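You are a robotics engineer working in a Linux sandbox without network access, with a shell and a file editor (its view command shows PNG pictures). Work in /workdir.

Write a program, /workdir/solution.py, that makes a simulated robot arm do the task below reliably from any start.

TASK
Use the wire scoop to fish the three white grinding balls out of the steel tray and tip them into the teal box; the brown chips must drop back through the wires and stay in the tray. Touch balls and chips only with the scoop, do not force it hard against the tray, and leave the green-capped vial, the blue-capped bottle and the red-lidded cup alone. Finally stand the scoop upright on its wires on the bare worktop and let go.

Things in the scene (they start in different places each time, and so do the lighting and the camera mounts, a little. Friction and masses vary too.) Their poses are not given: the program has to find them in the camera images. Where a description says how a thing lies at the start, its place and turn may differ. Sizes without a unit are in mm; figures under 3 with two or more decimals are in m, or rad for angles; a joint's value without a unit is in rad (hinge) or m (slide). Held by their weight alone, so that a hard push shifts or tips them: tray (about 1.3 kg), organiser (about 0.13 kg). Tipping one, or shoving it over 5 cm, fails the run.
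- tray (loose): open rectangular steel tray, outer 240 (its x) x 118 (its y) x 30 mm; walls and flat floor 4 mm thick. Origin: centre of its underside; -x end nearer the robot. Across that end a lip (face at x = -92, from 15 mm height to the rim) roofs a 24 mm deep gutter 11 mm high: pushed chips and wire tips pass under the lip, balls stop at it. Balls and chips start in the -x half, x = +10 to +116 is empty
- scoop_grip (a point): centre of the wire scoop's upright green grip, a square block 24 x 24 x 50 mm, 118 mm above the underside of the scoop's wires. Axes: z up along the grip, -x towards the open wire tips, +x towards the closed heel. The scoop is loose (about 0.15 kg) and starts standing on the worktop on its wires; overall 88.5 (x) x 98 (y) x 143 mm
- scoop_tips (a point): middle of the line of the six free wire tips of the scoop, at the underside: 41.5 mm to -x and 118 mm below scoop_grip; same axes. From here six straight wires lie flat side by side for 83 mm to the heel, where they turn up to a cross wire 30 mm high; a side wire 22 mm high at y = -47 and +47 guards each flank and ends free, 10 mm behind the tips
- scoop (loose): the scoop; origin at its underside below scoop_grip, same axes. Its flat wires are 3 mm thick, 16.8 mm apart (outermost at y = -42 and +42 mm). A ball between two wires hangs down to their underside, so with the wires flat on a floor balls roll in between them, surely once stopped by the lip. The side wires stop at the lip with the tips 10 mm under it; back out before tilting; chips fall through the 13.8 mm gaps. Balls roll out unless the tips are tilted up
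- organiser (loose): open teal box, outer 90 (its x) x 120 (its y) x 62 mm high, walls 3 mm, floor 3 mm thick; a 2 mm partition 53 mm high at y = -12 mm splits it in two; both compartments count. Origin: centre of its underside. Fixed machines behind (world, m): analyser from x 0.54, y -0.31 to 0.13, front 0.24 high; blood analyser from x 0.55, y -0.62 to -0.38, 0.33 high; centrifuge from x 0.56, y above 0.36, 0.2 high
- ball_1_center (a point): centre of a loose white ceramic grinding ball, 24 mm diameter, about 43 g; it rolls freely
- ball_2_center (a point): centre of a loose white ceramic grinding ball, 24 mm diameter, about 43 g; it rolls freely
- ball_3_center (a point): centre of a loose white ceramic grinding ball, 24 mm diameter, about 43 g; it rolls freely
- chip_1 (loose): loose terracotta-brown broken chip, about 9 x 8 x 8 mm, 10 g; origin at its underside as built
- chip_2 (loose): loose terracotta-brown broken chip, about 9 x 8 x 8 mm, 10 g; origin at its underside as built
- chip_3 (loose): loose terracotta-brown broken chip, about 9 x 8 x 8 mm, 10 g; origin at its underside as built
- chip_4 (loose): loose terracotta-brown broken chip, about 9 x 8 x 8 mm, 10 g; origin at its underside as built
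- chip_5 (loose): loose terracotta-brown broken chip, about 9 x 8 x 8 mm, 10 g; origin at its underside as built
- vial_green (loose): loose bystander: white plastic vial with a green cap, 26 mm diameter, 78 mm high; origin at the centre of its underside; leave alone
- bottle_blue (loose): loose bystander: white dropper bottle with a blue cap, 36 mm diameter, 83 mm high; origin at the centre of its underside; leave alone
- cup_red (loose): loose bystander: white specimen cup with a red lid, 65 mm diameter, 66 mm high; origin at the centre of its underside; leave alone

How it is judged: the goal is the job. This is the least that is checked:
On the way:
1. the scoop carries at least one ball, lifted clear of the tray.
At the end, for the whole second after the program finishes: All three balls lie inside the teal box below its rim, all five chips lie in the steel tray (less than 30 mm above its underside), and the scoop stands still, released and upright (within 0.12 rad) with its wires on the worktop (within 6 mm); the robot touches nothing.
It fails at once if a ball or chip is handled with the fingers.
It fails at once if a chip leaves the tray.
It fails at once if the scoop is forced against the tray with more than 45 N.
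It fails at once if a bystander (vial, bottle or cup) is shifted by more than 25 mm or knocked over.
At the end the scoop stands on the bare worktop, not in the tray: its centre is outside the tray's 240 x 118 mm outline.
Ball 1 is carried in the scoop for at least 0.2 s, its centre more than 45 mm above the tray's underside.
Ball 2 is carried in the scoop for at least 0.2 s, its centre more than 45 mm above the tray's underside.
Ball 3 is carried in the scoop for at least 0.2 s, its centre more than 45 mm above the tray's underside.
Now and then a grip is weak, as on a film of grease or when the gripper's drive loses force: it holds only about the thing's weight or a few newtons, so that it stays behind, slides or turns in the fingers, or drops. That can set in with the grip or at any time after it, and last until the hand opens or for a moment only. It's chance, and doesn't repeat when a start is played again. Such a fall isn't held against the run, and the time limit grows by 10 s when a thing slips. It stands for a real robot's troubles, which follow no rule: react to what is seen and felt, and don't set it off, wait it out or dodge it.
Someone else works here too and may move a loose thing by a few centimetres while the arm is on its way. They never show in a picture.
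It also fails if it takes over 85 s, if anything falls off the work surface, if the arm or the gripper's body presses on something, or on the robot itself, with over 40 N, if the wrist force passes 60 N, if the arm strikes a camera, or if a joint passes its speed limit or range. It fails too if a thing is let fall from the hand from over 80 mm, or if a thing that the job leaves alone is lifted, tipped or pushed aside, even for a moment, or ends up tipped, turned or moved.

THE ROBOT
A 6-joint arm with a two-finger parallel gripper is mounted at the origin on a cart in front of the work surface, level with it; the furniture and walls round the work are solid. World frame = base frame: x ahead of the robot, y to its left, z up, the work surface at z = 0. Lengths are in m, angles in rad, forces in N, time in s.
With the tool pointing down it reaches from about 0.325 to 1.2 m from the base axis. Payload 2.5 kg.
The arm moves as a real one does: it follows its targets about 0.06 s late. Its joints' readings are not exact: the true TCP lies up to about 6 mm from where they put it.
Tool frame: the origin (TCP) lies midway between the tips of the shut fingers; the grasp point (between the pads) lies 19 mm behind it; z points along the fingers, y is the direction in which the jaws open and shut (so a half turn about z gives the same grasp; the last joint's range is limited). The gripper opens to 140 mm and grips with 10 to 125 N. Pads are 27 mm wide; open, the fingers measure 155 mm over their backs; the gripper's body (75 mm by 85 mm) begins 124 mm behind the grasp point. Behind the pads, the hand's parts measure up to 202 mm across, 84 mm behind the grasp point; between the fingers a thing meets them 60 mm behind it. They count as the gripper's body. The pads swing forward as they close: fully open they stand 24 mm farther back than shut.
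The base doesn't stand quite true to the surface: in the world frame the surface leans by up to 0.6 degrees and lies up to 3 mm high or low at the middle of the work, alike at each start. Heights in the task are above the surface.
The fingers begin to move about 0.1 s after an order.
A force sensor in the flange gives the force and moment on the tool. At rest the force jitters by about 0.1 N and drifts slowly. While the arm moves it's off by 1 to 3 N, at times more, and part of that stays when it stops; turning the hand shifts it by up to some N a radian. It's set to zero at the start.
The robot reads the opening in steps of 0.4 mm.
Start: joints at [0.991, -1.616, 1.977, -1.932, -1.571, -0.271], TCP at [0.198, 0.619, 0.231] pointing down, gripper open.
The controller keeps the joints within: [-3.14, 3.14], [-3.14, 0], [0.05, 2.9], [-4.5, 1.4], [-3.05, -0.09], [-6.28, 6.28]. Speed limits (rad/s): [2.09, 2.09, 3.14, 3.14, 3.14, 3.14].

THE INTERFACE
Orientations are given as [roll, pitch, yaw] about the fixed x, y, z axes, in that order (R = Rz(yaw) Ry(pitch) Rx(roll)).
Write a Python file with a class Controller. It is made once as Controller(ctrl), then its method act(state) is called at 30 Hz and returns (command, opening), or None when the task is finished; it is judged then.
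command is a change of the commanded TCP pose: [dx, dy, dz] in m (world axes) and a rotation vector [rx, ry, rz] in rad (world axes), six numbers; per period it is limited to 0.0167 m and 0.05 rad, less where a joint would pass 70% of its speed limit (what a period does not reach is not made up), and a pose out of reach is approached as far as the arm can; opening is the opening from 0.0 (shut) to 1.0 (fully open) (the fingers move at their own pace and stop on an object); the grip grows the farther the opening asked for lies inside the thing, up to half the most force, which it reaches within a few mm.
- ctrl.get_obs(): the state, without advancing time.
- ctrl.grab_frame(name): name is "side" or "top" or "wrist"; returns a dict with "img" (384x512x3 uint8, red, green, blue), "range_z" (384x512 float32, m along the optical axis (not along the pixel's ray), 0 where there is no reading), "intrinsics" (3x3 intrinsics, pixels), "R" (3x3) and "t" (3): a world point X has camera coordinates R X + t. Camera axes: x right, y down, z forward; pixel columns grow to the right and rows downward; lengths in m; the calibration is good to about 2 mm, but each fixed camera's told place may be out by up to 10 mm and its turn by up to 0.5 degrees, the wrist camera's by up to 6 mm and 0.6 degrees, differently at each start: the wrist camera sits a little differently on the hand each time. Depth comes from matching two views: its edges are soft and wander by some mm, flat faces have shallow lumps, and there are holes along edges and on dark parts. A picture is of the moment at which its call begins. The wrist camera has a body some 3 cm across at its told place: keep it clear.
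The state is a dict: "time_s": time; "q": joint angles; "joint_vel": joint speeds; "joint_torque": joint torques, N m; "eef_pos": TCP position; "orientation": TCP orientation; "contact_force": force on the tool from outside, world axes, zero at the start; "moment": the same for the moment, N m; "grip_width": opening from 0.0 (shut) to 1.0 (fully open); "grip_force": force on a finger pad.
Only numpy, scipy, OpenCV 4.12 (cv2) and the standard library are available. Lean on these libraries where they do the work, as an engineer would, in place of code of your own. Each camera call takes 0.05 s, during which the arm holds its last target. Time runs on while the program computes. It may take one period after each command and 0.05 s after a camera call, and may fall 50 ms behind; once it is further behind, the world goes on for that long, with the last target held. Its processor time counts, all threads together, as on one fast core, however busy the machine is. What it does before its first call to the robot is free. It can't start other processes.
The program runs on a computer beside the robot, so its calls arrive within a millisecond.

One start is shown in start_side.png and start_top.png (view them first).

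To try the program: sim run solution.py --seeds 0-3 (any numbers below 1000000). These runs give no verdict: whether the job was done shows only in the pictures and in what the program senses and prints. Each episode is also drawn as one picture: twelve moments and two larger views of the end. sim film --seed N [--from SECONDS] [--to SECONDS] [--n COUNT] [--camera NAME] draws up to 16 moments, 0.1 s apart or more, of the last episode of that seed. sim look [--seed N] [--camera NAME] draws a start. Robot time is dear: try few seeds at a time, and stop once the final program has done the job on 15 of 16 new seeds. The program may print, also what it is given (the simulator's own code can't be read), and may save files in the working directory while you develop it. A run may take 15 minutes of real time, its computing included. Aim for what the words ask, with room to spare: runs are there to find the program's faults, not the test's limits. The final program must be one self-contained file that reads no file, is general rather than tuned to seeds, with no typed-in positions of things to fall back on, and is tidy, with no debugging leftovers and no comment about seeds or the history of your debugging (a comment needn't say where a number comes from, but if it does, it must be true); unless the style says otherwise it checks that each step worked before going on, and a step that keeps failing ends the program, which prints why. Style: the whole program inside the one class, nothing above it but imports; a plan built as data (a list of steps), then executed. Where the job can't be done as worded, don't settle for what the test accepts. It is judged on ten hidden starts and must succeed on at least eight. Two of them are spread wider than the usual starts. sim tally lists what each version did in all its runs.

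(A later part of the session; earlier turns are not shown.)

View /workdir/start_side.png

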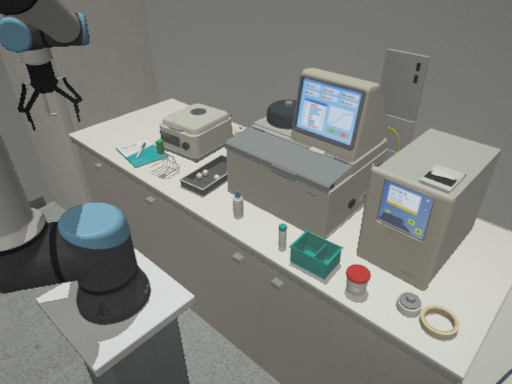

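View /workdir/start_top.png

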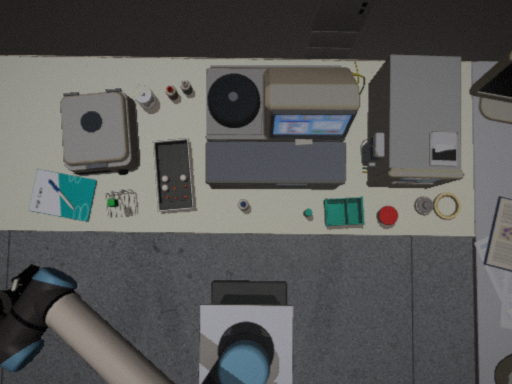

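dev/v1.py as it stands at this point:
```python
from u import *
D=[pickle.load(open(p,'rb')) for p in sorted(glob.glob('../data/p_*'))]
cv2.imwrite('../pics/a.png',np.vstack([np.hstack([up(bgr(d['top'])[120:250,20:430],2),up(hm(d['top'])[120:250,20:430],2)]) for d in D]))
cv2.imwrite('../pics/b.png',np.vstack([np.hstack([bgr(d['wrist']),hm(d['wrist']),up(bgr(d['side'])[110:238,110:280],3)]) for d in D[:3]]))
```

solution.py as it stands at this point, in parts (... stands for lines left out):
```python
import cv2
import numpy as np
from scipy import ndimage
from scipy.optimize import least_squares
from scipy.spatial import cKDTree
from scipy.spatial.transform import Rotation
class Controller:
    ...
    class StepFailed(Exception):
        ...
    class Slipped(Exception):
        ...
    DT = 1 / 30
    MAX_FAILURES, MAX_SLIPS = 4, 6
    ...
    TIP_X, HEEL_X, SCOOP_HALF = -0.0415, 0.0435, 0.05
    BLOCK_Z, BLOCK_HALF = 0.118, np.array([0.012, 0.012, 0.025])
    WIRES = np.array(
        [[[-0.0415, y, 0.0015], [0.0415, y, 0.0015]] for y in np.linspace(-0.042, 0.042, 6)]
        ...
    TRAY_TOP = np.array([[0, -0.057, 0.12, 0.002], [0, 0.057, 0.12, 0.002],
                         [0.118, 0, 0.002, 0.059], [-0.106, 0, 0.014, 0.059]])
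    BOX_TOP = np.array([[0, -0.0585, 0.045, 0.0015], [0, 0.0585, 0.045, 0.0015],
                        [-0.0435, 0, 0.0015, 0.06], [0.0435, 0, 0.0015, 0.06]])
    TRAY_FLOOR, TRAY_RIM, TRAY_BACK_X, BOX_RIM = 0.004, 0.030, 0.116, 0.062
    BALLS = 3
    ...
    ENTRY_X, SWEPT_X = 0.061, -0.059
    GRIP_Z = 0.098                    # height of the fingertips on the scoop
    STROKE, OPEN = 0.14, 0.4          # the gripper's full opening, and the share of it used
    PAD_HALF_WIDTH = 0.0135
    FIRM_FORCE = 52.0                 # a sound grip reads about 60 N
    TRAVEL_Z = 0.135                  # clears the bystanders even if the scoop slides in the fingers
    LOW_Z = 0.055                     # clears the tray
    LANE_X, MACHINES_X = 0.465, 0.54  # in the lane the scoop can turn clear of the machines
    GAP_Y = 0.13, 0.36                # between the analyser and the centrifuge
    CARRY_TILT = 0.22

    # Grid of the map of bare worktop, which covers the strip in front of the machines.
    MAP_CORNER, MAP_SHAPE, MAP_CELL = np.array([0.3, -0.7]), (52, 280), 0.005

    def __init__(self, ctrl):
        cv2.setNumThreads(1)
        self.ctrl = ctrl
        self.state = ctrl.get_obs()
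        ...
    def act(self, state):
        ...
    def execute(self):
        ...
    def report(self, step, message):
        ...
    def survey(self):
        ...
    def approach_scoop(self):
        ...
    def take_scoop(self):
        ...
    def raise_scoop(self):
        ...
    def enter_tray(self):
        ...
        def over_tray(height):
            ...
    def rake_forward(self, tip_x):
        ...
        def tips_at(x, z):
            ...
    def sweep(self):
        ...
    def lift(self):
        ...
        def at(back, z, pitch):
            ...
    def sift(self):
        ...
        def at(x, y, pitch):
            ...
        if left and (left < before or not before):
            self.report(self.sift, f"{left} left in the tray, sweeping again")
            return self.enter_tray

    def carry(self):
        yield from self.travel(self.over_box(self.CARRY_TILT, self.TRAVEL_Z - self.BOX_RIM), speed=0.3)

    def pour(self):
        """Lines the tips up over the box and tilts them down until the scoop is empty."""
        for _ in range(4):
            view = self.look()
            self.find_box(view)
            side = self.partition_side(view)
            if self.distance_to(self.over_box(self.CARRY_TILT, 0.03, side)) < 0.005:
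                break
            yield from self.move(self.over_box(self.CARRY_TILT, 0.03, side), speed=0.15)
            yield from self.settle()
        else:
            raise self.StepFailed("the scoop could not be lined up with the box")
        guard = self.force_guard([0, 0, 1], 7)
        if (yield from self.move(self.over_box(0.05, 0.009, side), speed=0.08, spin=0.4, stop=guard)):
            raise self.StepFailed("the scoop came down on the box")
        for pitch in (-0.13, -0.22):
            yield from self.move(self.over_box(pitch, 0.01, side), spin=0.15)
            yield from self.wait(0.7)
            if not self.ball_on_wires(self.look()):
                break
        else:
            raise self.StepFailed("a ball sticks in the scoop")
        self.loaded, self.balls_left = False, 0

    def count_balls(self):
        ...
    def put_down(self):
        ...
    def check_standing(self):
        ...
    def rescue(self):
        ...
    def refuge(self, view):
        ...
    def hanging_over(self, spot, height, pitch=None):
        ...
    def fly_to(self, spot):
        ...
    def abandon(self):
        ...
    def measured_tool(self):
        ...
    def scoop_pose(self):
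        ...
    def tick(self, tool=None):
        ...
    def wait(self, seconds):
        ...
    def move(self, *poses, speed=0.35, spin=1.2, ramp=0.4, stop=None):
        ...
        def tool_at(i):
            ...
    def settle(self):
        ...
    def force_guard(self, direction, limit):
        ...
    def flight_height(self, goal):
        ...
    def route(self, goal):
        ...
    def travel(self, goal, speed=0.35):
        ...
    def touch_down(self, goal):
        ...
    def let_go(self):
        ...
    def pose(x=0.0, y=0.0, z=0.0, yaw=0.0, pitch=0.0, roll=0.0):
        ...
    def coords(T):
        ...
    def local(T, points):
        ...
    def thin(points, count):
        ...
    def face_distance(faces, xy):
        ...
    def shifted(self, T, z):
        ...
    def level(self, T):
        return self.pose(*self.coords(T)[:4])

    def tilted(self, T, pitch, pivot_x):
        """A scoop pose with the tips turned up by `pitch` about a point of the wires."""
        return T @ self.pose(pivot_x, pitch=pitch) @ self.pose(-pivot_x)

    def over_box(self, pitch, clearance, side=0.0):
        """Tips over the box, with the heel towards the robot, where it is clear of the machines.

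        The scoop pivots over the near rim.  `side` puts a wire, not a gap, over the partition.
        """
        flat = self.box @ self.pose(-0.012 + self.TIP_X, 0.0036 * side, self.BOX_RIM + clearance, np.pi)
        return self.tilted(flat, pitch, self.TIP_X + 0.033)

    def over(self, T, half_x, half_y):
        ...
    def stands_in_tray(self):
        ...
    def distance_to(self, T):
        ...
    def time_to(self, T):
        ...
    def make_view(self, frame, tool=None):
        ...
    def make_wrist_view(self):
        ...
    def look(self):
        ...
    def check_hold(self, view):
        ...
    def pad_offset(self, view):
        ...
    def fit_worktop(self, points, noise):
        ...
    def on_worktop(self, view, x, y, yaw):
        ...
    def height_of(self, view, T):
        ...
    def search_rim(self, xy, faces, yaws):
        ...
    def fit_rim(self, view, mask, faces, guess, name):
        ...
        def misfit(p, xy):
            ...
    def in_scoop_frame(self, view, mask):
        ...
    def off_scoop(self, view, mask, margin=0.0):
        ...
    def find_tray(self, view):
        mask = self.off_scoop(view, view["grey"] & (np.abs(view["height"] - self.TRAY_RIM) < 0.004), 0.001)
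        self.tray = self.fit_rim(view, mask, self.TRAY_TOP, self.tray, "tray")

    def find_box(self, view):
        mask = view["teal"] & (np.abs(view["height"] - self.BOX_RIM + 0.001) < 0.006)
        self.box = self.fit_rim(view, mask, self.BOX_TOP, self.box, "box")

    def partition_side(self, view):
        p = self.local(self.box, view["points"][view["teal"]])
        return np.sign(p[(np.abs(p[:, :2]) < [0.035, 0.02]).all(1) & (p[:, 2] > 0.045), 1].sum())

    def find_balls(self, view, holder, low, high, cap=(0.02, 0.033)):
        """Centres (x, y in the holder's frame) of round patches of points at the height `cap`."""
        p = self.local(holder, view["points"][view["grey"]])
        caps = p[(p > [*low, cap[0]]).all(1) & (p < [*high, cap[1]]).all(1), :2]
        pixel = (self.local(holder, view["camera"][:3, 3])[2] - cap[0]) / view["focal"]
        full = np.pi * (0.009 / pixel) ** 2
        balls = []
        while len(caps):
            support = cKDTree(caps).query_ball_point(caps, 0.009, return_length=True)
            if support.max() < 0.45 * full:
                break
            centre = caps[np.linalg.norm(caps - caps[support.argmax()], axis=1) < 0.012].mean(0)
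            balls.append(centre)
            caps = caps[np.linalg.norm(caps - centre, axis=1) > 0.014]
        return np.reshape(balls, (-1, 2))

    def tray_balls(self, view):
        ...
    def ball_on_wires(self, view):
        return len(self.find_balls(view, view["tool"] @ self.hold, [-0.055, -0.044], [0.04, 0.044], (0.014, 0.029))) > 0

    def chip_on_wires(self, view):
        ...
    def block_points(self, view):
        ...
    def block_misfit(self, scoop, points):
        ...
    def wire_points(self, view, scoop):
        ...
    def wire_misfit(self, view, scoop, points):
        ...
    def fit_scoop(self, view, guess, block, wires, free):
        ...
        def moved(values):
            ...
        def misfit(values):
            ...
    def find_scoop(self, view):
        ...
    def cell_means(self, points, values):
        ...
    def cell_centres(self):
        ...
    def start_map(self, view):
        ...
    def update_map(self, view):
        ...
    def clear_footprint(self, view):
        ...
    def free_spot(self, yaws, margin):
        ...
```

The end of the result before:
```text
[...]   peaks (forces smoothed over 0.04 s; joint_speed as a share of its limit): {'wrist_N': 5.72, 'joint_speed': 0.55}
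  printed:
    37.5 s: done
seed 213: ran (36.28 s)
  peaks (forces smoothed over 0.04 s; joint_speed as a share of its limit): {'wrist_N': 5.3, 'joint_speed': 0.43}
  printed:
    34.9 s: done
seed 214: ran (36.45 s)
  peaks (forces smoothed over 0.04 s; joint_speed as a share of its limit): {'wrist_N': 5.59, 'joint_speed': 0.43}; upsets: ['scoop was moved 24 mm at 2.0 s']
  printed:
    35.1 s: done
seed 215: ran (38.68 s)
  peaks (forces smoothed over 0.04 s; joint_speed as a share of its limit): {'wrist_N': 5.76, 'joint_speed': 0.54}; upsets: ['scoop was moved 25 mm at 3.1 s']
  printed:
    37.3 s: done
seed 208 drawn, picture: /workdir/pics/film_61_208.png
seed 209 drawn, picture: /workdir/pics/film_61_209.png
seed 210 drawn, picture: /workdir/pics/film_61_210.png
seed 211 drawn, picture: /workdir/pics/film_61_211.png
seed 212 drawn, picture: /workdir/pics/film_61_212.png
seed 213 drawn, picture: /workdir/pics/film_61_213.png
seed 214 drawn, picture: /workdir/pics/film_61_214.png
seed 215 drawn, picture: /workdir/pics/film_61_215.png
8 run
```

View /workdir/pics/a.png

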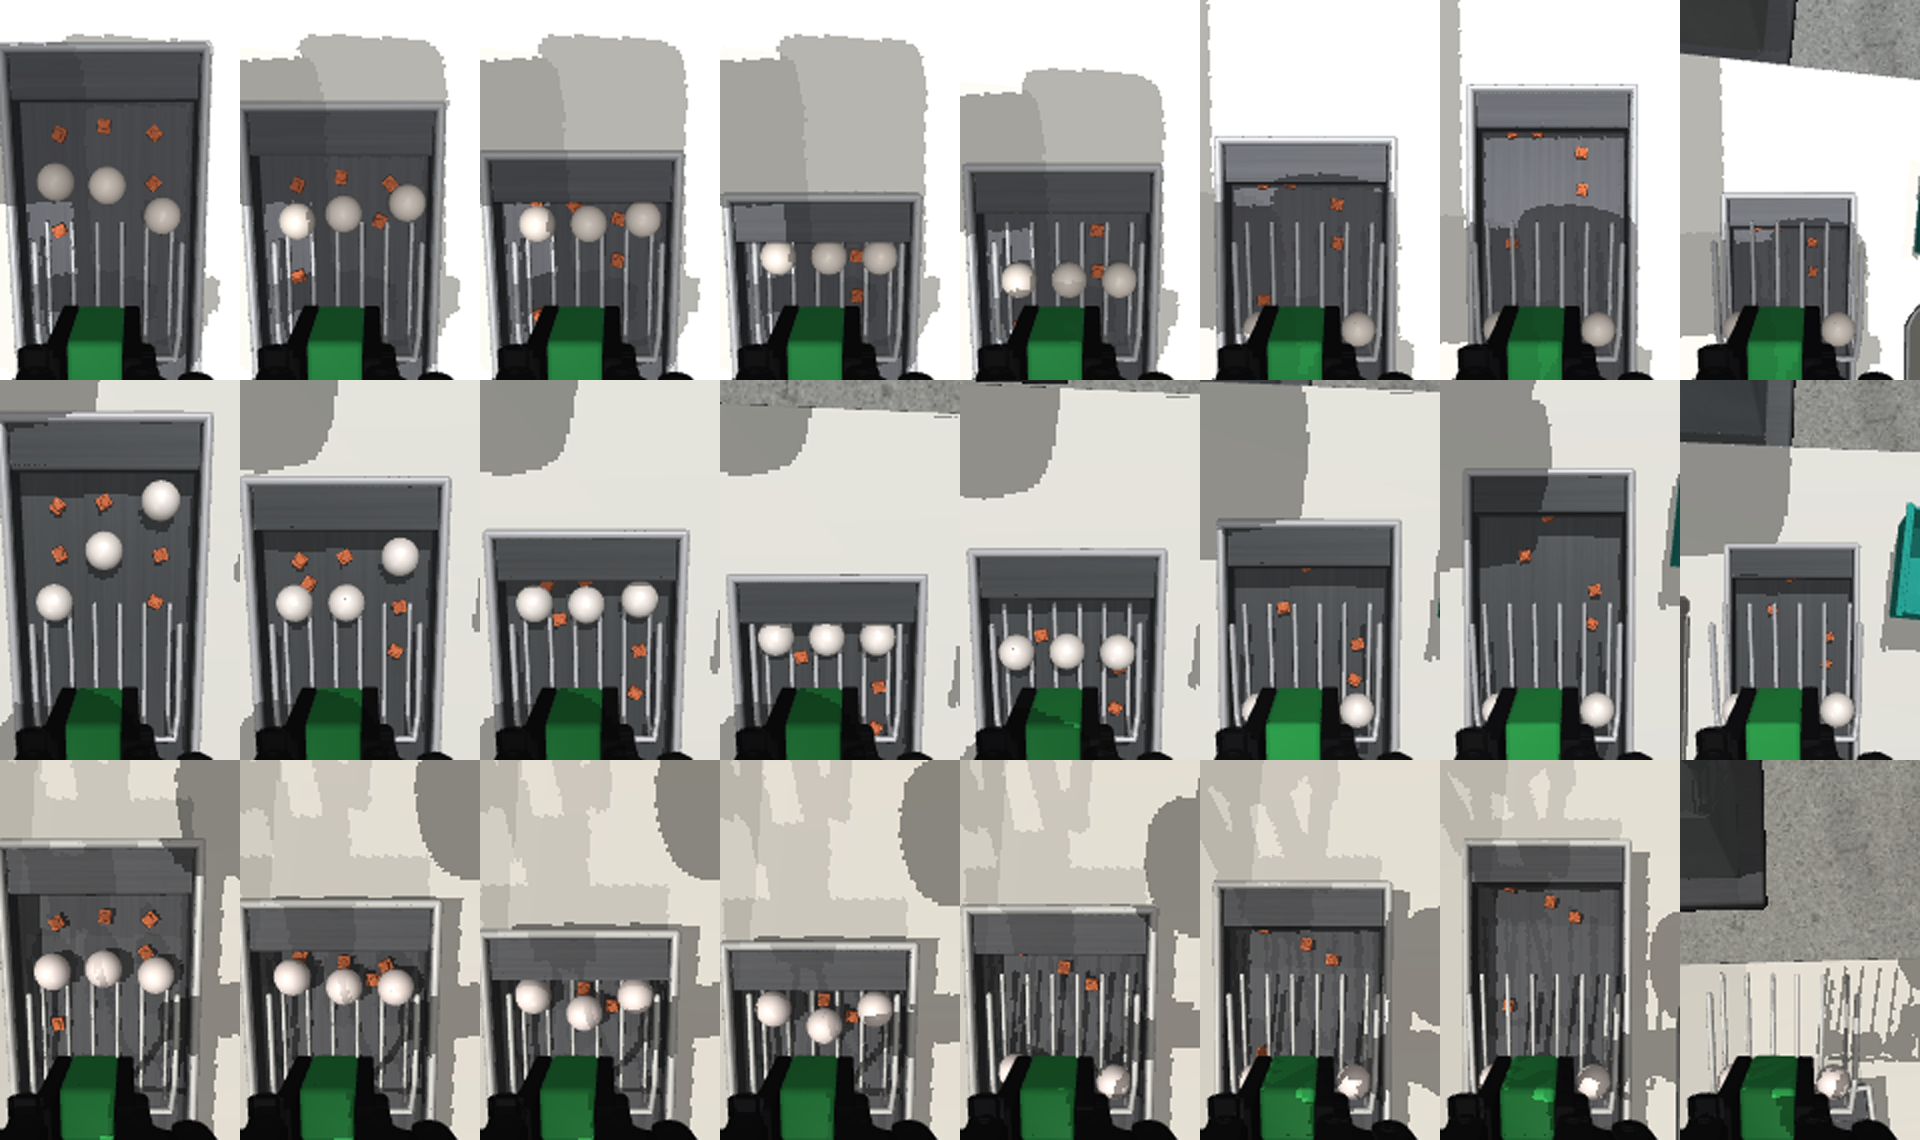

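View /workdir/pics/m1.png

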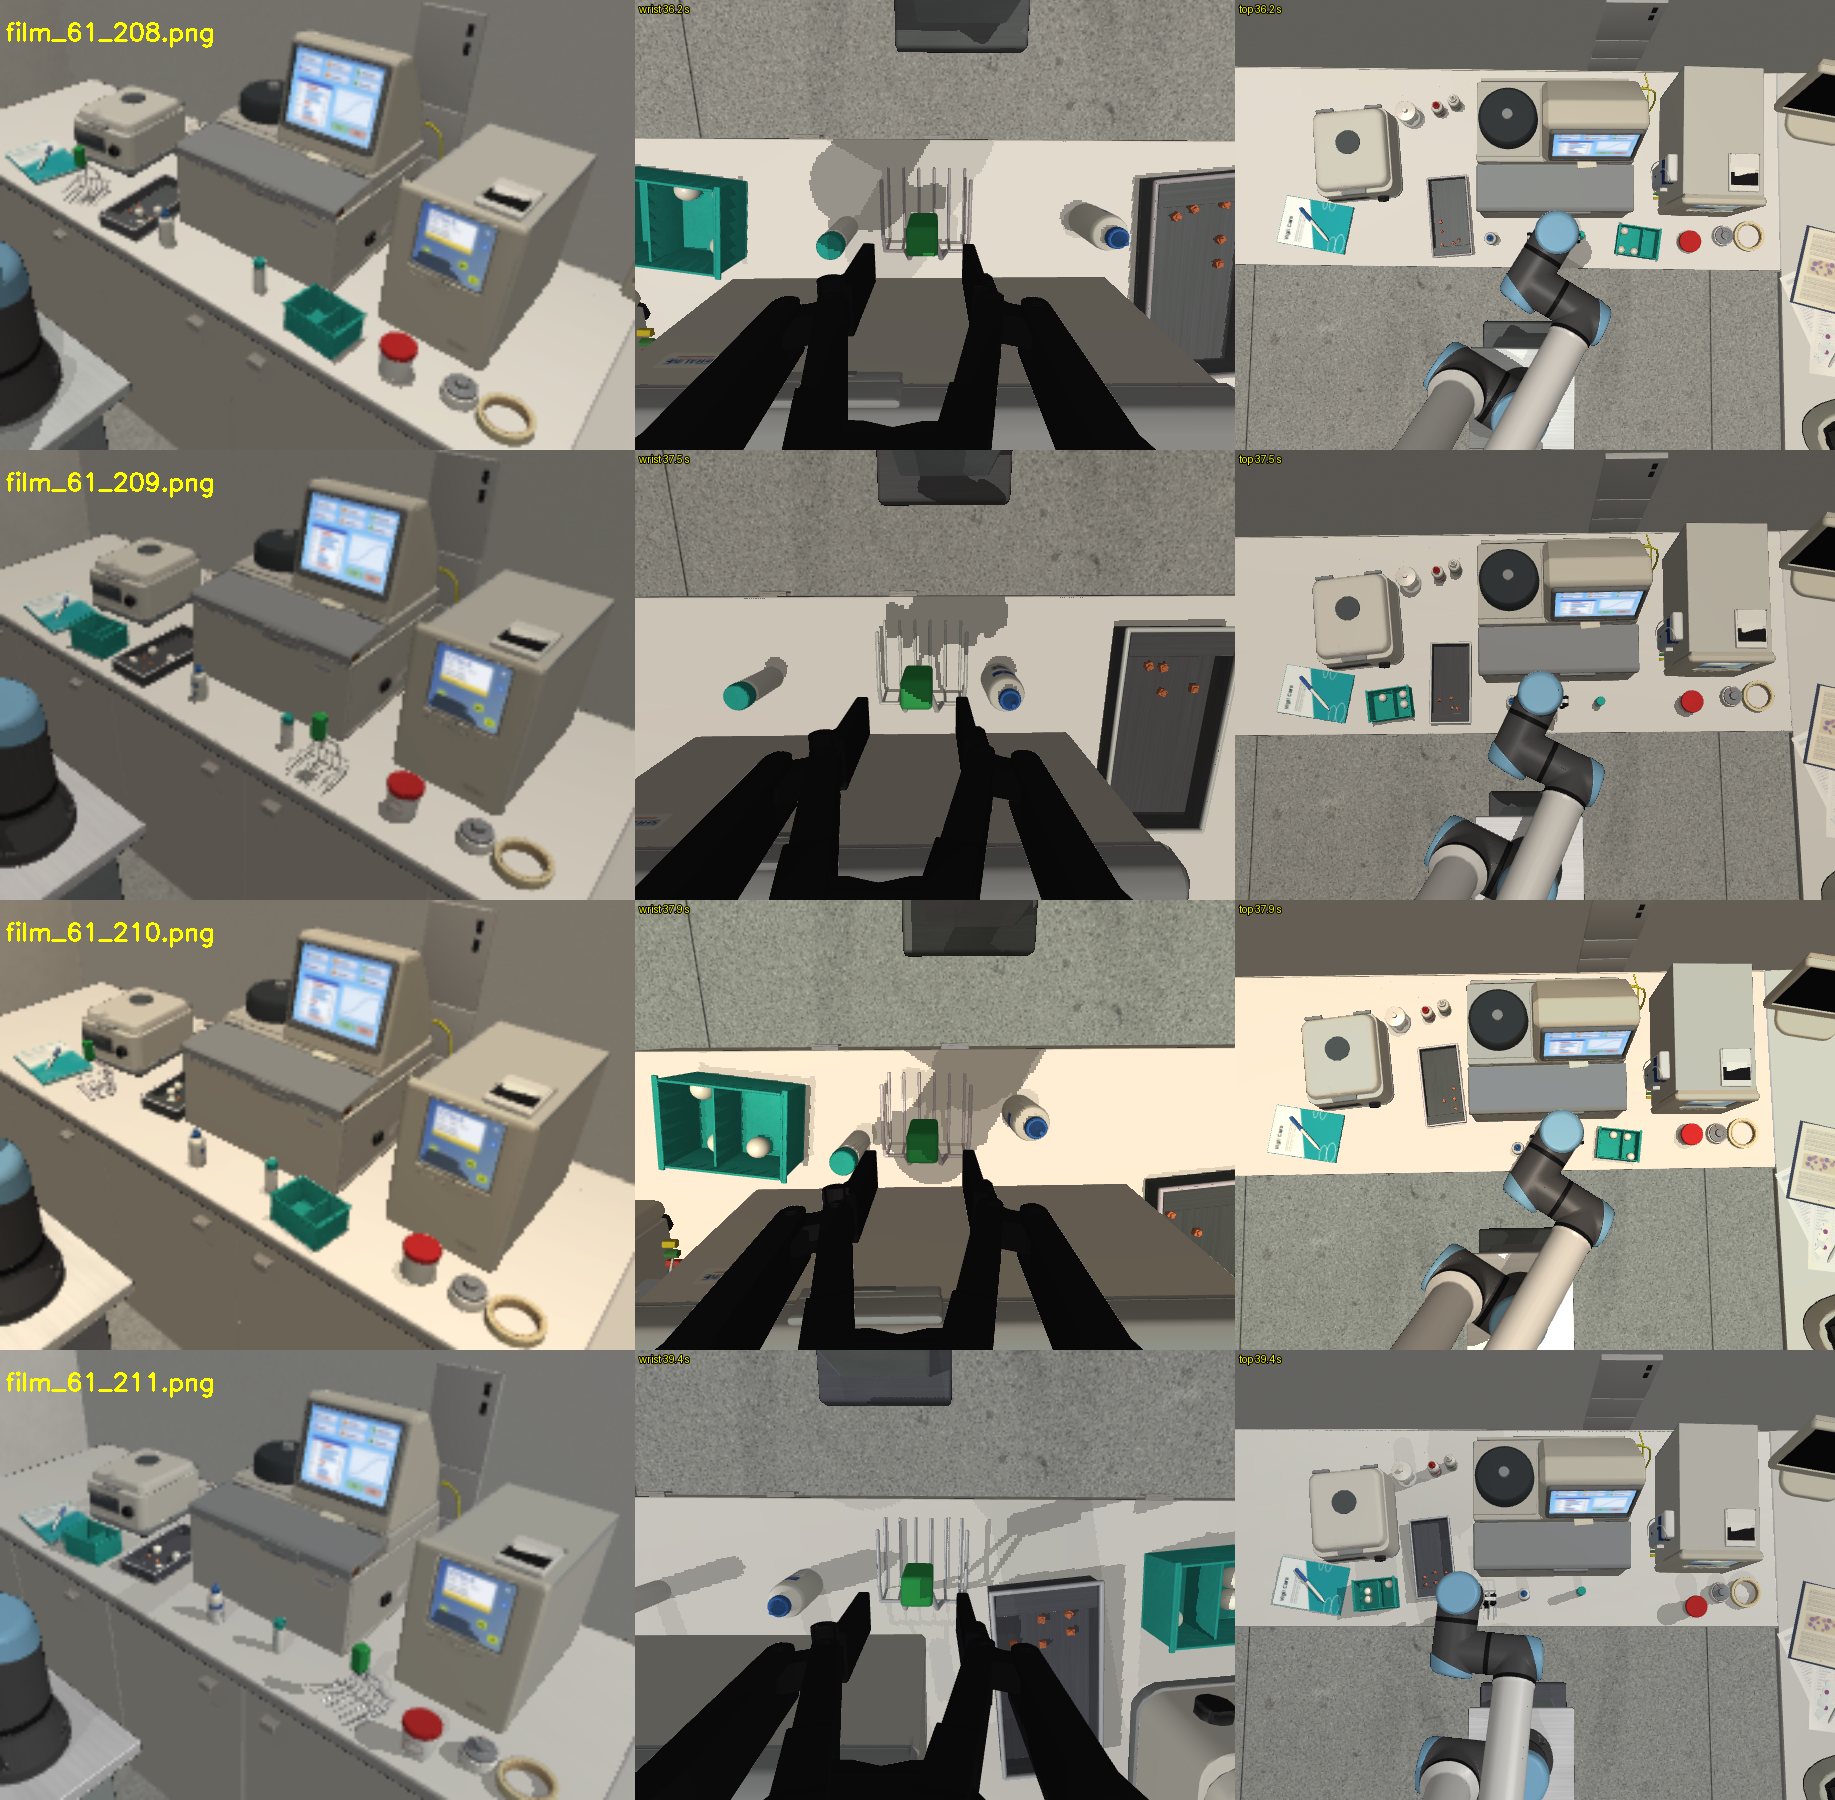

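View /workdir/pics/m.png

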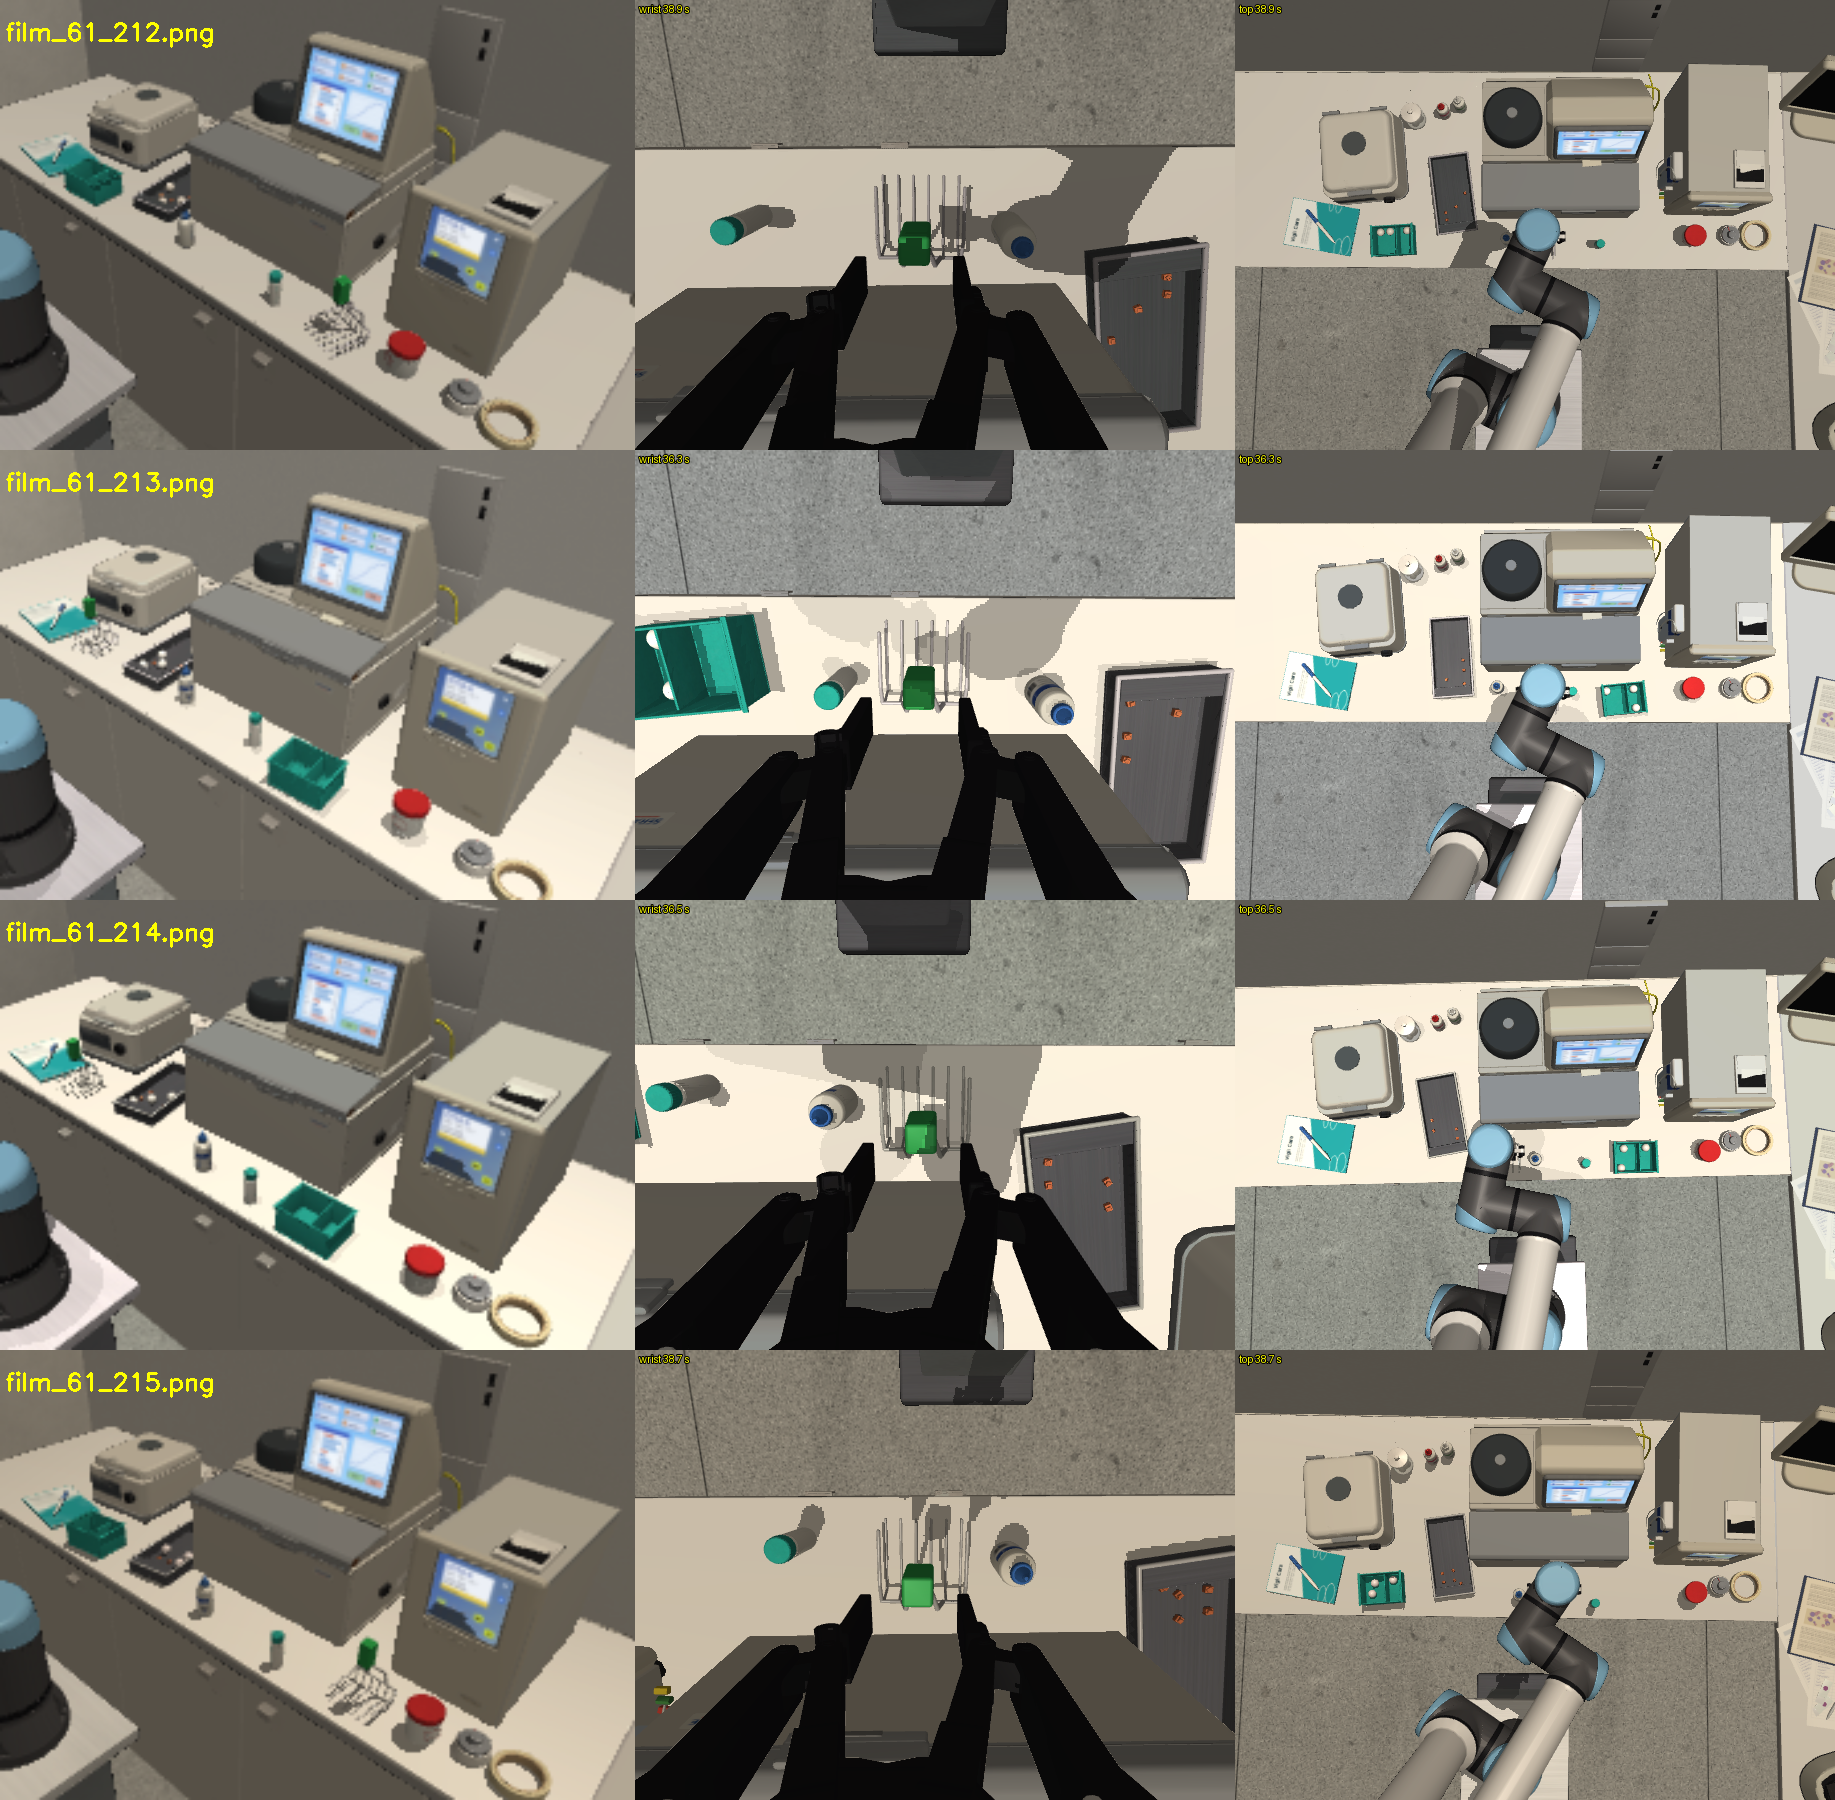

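```bash
cd /workdir; sim tally; head -12 solution.py; grep -nE 'seed|open\(|pickle|note\(' solution.py; grep -cE '^[^ ]' solution.py; wc -l solution.py
```

```text
version 1, dev/probe.py: 6 runs, on seeds 0-5; peak wrist force 0 N, highest fall 0 mm, largest shift of a thing to be left alone 0 mm
version 2, dev/probe2.py: 3 runs, on seeds 3-5; peak wrist force 3 N, highest fall 0 mm, largest shift of a thing to be left alone 0 mm
version 3, dev/logged.py: 3 runs, on seeds 0-2; peak wrist force 6 N, highest fall 0 mm, largest shift of a thing to be left alone 0 mm
version 4, dev/logged.py: 4 runs, on seeds 0-3; peak wrist force 6 N, highest fall 80 mm, largest shift of a thing to be left alone 0 mm
version 5, dev/logged.py: 6 runs, on seeds 1,4-8; peak wrist force 6 N, highest fall 70 mm, largest shift of a thing to be left alone 0 mm
version 6, dev/injected.py: 4 runs, on seeds 0-3; peak wrist force 6 N, highest fall 729 mm, largest shift of a thing to be left alone 861 mm
version 7, dev/injected.py: 5 runs, on seeds 0-1,4-6; peak wrist force 7 N, highest fall 79 mm, largest shift of a thing to be left alone 0 mm
version 8, dev/injected.py: 4 runs, on seeds 2,4,7-8; peak wrist force 5 N, highest fall 441 mm, largest shift of a thing to be left alone 138 mm
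version 9, solution.py: 8 runs, on seeds 100-107; peak wrist force 6 N, highest fall 75 mm, largest shift of a thing to be left alone 0 mm
version 10, dev/logged.py: 1 runs, on seeds 106; peak wrist force 4 N, highest fall 0 mm, largest shift of a thing to be left alone 0 mm
version 11, dev/logged.py: 1 runs, on seeds 106; peak wrist force 6 N, highest fall 63 mm, largest shift of a thing to be left alone 0 mm
version 12, solution.py as it stands: 16 runs, on seeds 200-215; peak wrist force 6 N, highest fall 84 mm, largest shift of a thing to be left alone 0 mm
import cv2
import numpy as np
from scipy import ndimage
from scipy.optimize import least_squares
from scipy.spatial import cKDTree
from scipy.spatial.transform import Rotation


class Controller:
    """Sifts three balls out of a tray with a wire scoop and pours them into a box.

    Poses are 4x4 matrices.  Moves are stated as poses of the scoop; `self.hold`, the
7
941 solution.py
```

```bash
cd /workdir; cat > dev/pourfilm.py <<'E'
import subprocess,cv2,numpy as np,sys
T={200:34.6,201:37.6,202:35.3,203:40.9,204:40.2,205:39.2,206:39.8,207:35.5,208:34.8,209:36.1,210:36.5,211:38.0,212:37.5,213:34.9,214:35.1,215:37.3}
rows=[]
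for s,t in T.items():
    o=subprocess.run(f'sim film --seed {s} --from {t-10.3:.1f} --to {t-8.8:.1f} --n 16 --camera wrist',shell=True,capture_output=True,text=True).stdout.split()[-1]
    im=cv2.imread(o); r=np.hstack([cv2.resize(im[(i//4)*225+45:(i//4)*225+150,(i%4)*300+103:(i%4)*300+187],None,fx=1.5,fy=1.5,interpolation=cv2.INTER_CUBIC) for i in range(16)]); cv2.putText(r,str(s),(2,14),0,.5,(0,0,255),2); rows.append(r)
cv2.imwrite('pics/a.png',np.vstack(rows[:8]));cv2.imwrite('pics/b.png',np.vstack(rows[8:]))
E
python3 dev/pourfilm.py
```

View /workdir/pics/a.png

View /workdir/pics/b.png

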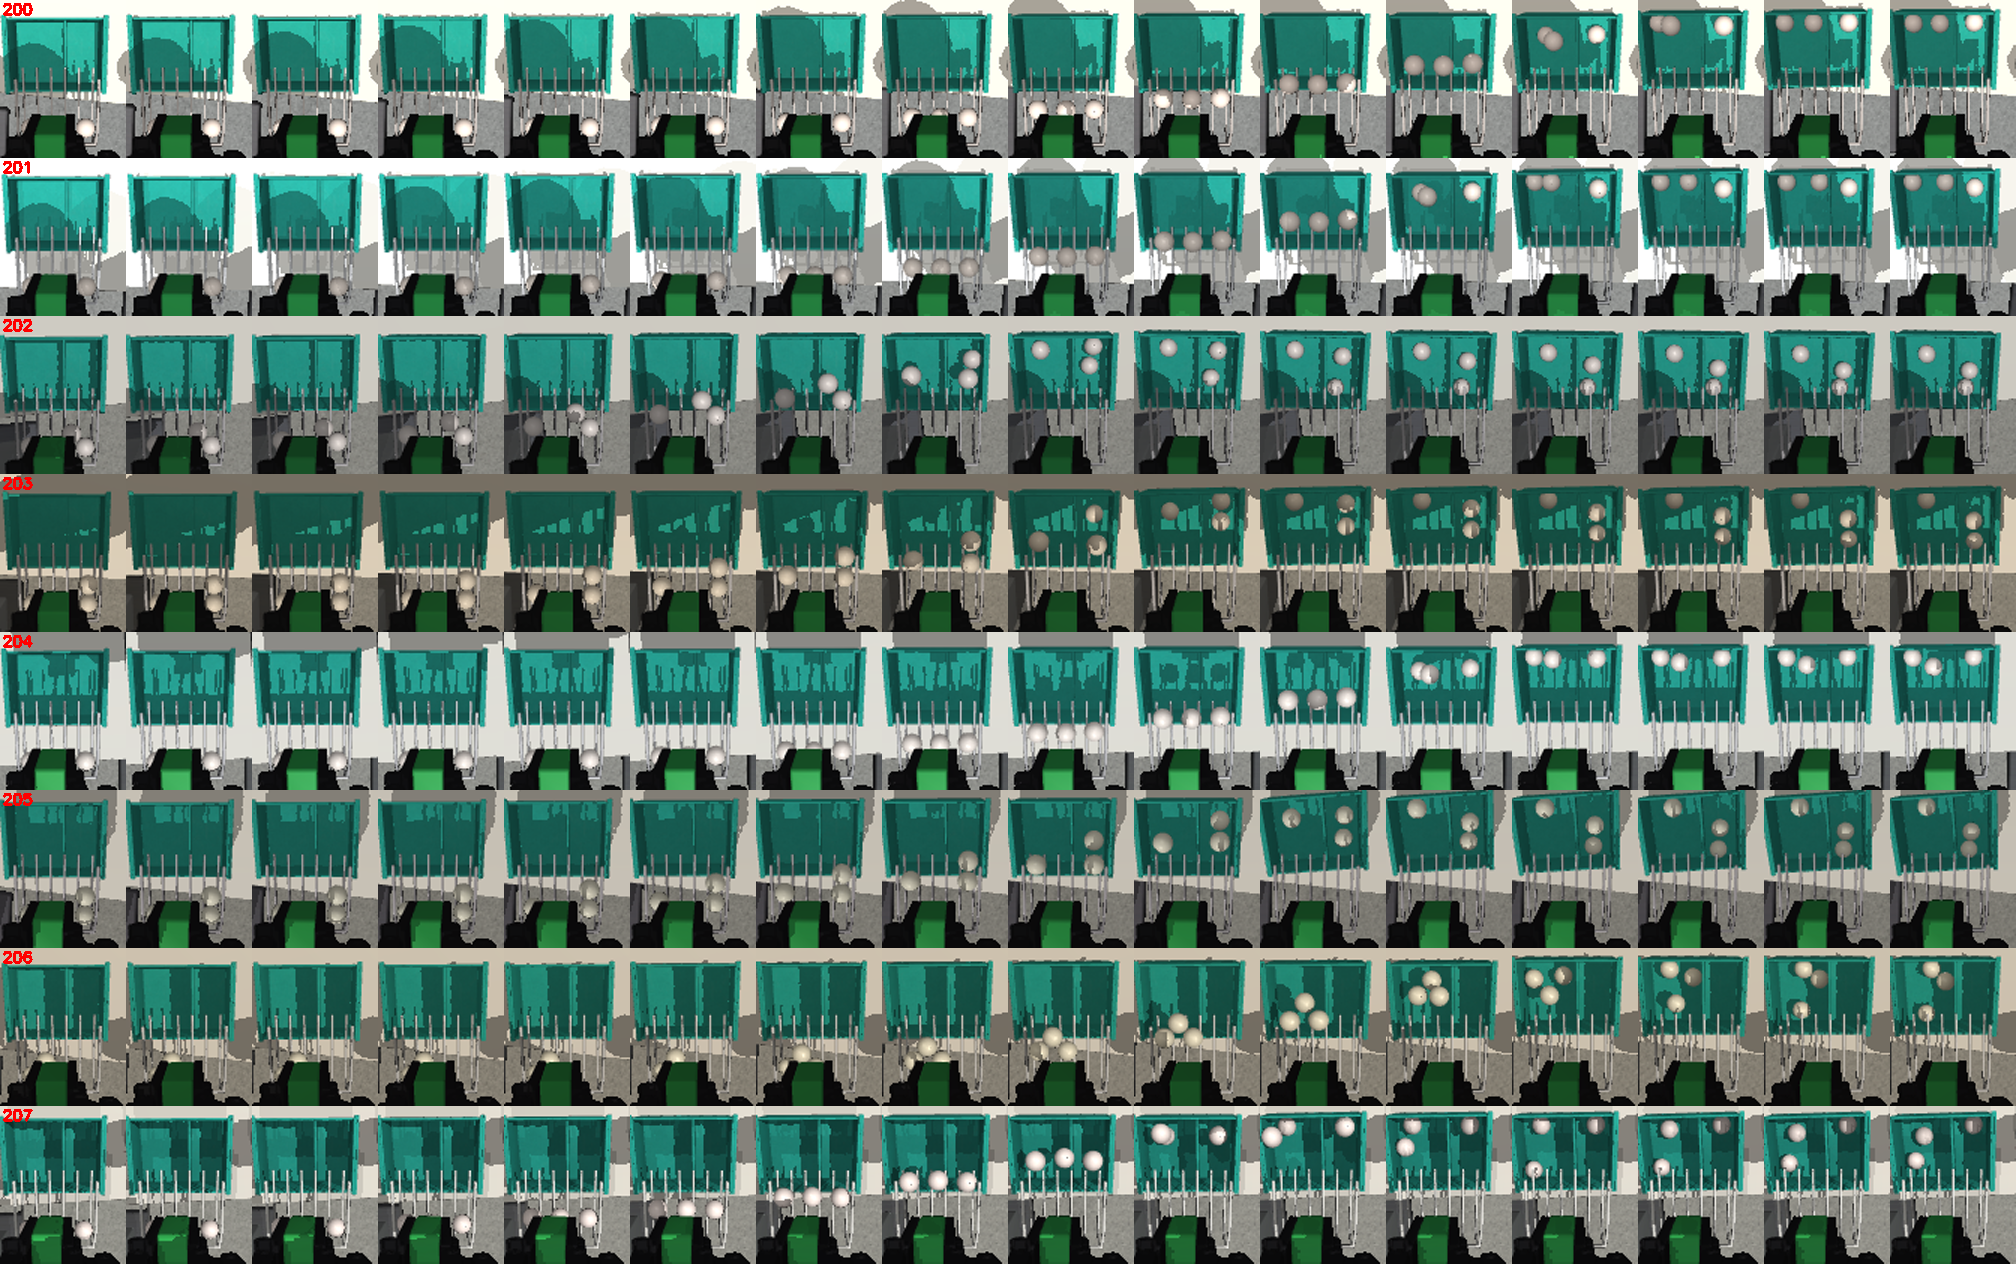

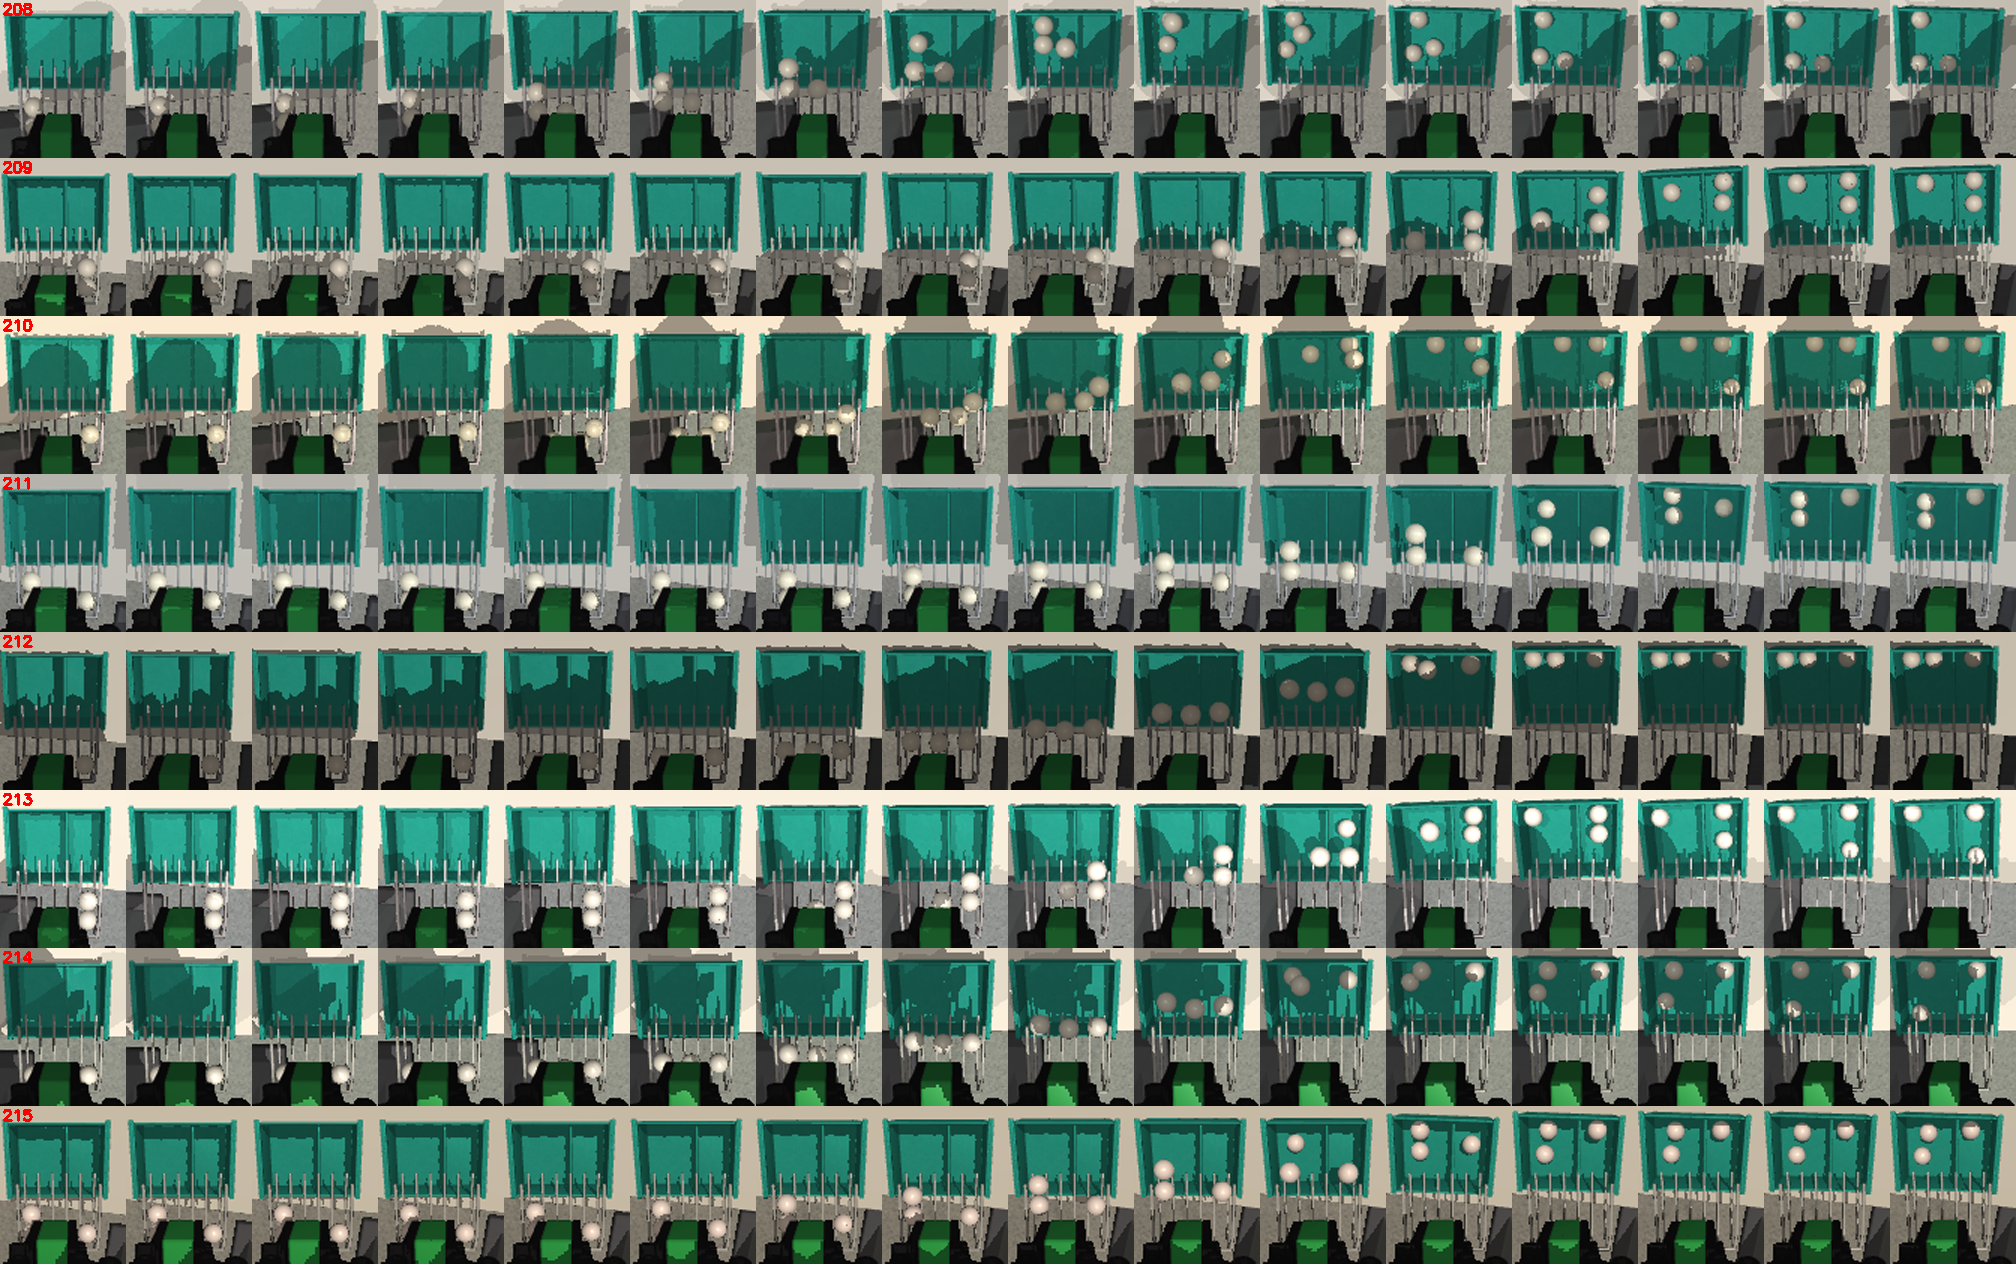

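```bash
cd /workdir; python3 - <<'E'
s=open('solution.py').read()
def rep(a,b):
    global s
    assert s.count(a)==1,a
    s=s.replace(a,b)
def between(a,b,new):
    global s
    i=s.index(a); j=s.index(b,i); s=s[:i]+new+s[j:]
between("    def pour(self)","        else:\n            raise self.StepFailed(\"a ball sticks",'''    def pour(self):
        """Lines the tips up over the box and tilts them down, low and slowly, until the scoop is empty."""
        for _ in range(4):
            self.find_box(self.look())
            above = self.over_box(self.CARRY_TILT, 0.03)
            if self.distance_to(above) < 0.005:
                break
            yield from self.move(above, speed=0.15)
            yield from self.settle()
        else:
            raise self.StepFailed("the scoop could not be lined up with the box")
        if (yield from self.move(self.over_box(0.03, self.POUR_GAP), speed=0.08, spin=0.35,
                                 stop=self.force_guard([0, 0, 1], 7))):
            raise self.StepFailed("the scoop came down on the box")
        for pitch in (-0.13, -0.22):
            yield from self.move(self.over_box(pitch, self.POUR_GAP), spin=0.06)
            yield from self.wait(0.4)
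            if not self.ball_on_wires(self.look()):
                break
''')
between("    def over_box(","        return self.tilted(flat",'''    def over_box(self, pitch, clearance):
        """Tips over the box, pivoting over its near rim; the heel faces the robot, clear of the machines."""
        flat = self.box @ self.pose(-0.012 + self.TIP_X, 0, self.BOX_RIM + clearance, np.pi)
''')
between("    def partition_side(","    def find_balls(","")
rep("    CARRY_TILT = 0.22\n","    CARRY_TILT = 0.22\n    POUR_GAP = 0.004                  # between the wires and the box's rim\n")
rep('''        return len(self.find_balls(view, view["tool"] @ self.hold, [-0.055, -0.044], [0.04, 0.044], (0.014, 0.029))) > 0''','''        scoop = view["tool"] @ self.hold
        return len(self.find_balls(view, scoop, [-0.055, -0.044], [0.04, 0.044], (0.014, 0.029))) > 0''')
open('solution.py','w').write(s)
E
sim run solution.py --seeds 200,207,212,214; sim tally | tail -1
```

```text
seed 200: ran (37.32 s)
  peaks (forces smoothed over 0.04 s; joint_speed as a share of its limit): {'wrist_N': 5.28, 'joint_speed': 0.44}
  printed:
    36.0 s: done
seed 207: ran (38.15 s)
  peaks (forces smoothed over 0.04 s; joint_speed as a share of its limit): {'wrist_N': 5.34, 'joint_speed': 0.43}; upsets: ['scoop was moved 16 mm at 0.9 s']
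  printed:
    36.8 s: done
seed 212: ran (40.22 s)
  peaks (forces smoothed over 0.04 s; joint_speed as a share of its limit): {'wrist_N': 5.72, 'joint_speed': 0.55}
  printed:
    38.9 s: done
seed 214: ran (37.82 s)
  peaks (forces smoothed over 0.04 s; joint_speed as a share of its limit): {'wrist_N': 5.59, 'joint_speed': 0.43}; upsets: ['scoop was moved 24 mm at 2.0 s']
  printed:
    36.5 s: done
seed 200 drawn, picture: /workdir/pics/film_65_200.png
seed 207 drawn, picture: /workdir/pics/film_65_207.png
seed 212 drawn, picture: /workdir/pics/film_65_212.png
seed 214 drawn, picture: /workdir/pics/film_65_214.png
4 run
version 13, solution.py as it stands: 4 runs, on seeds 200,207,212,214; peak wrist force 6 N, highest fall 74 mm, largest shift of a thing to be left alone 0 mm
```

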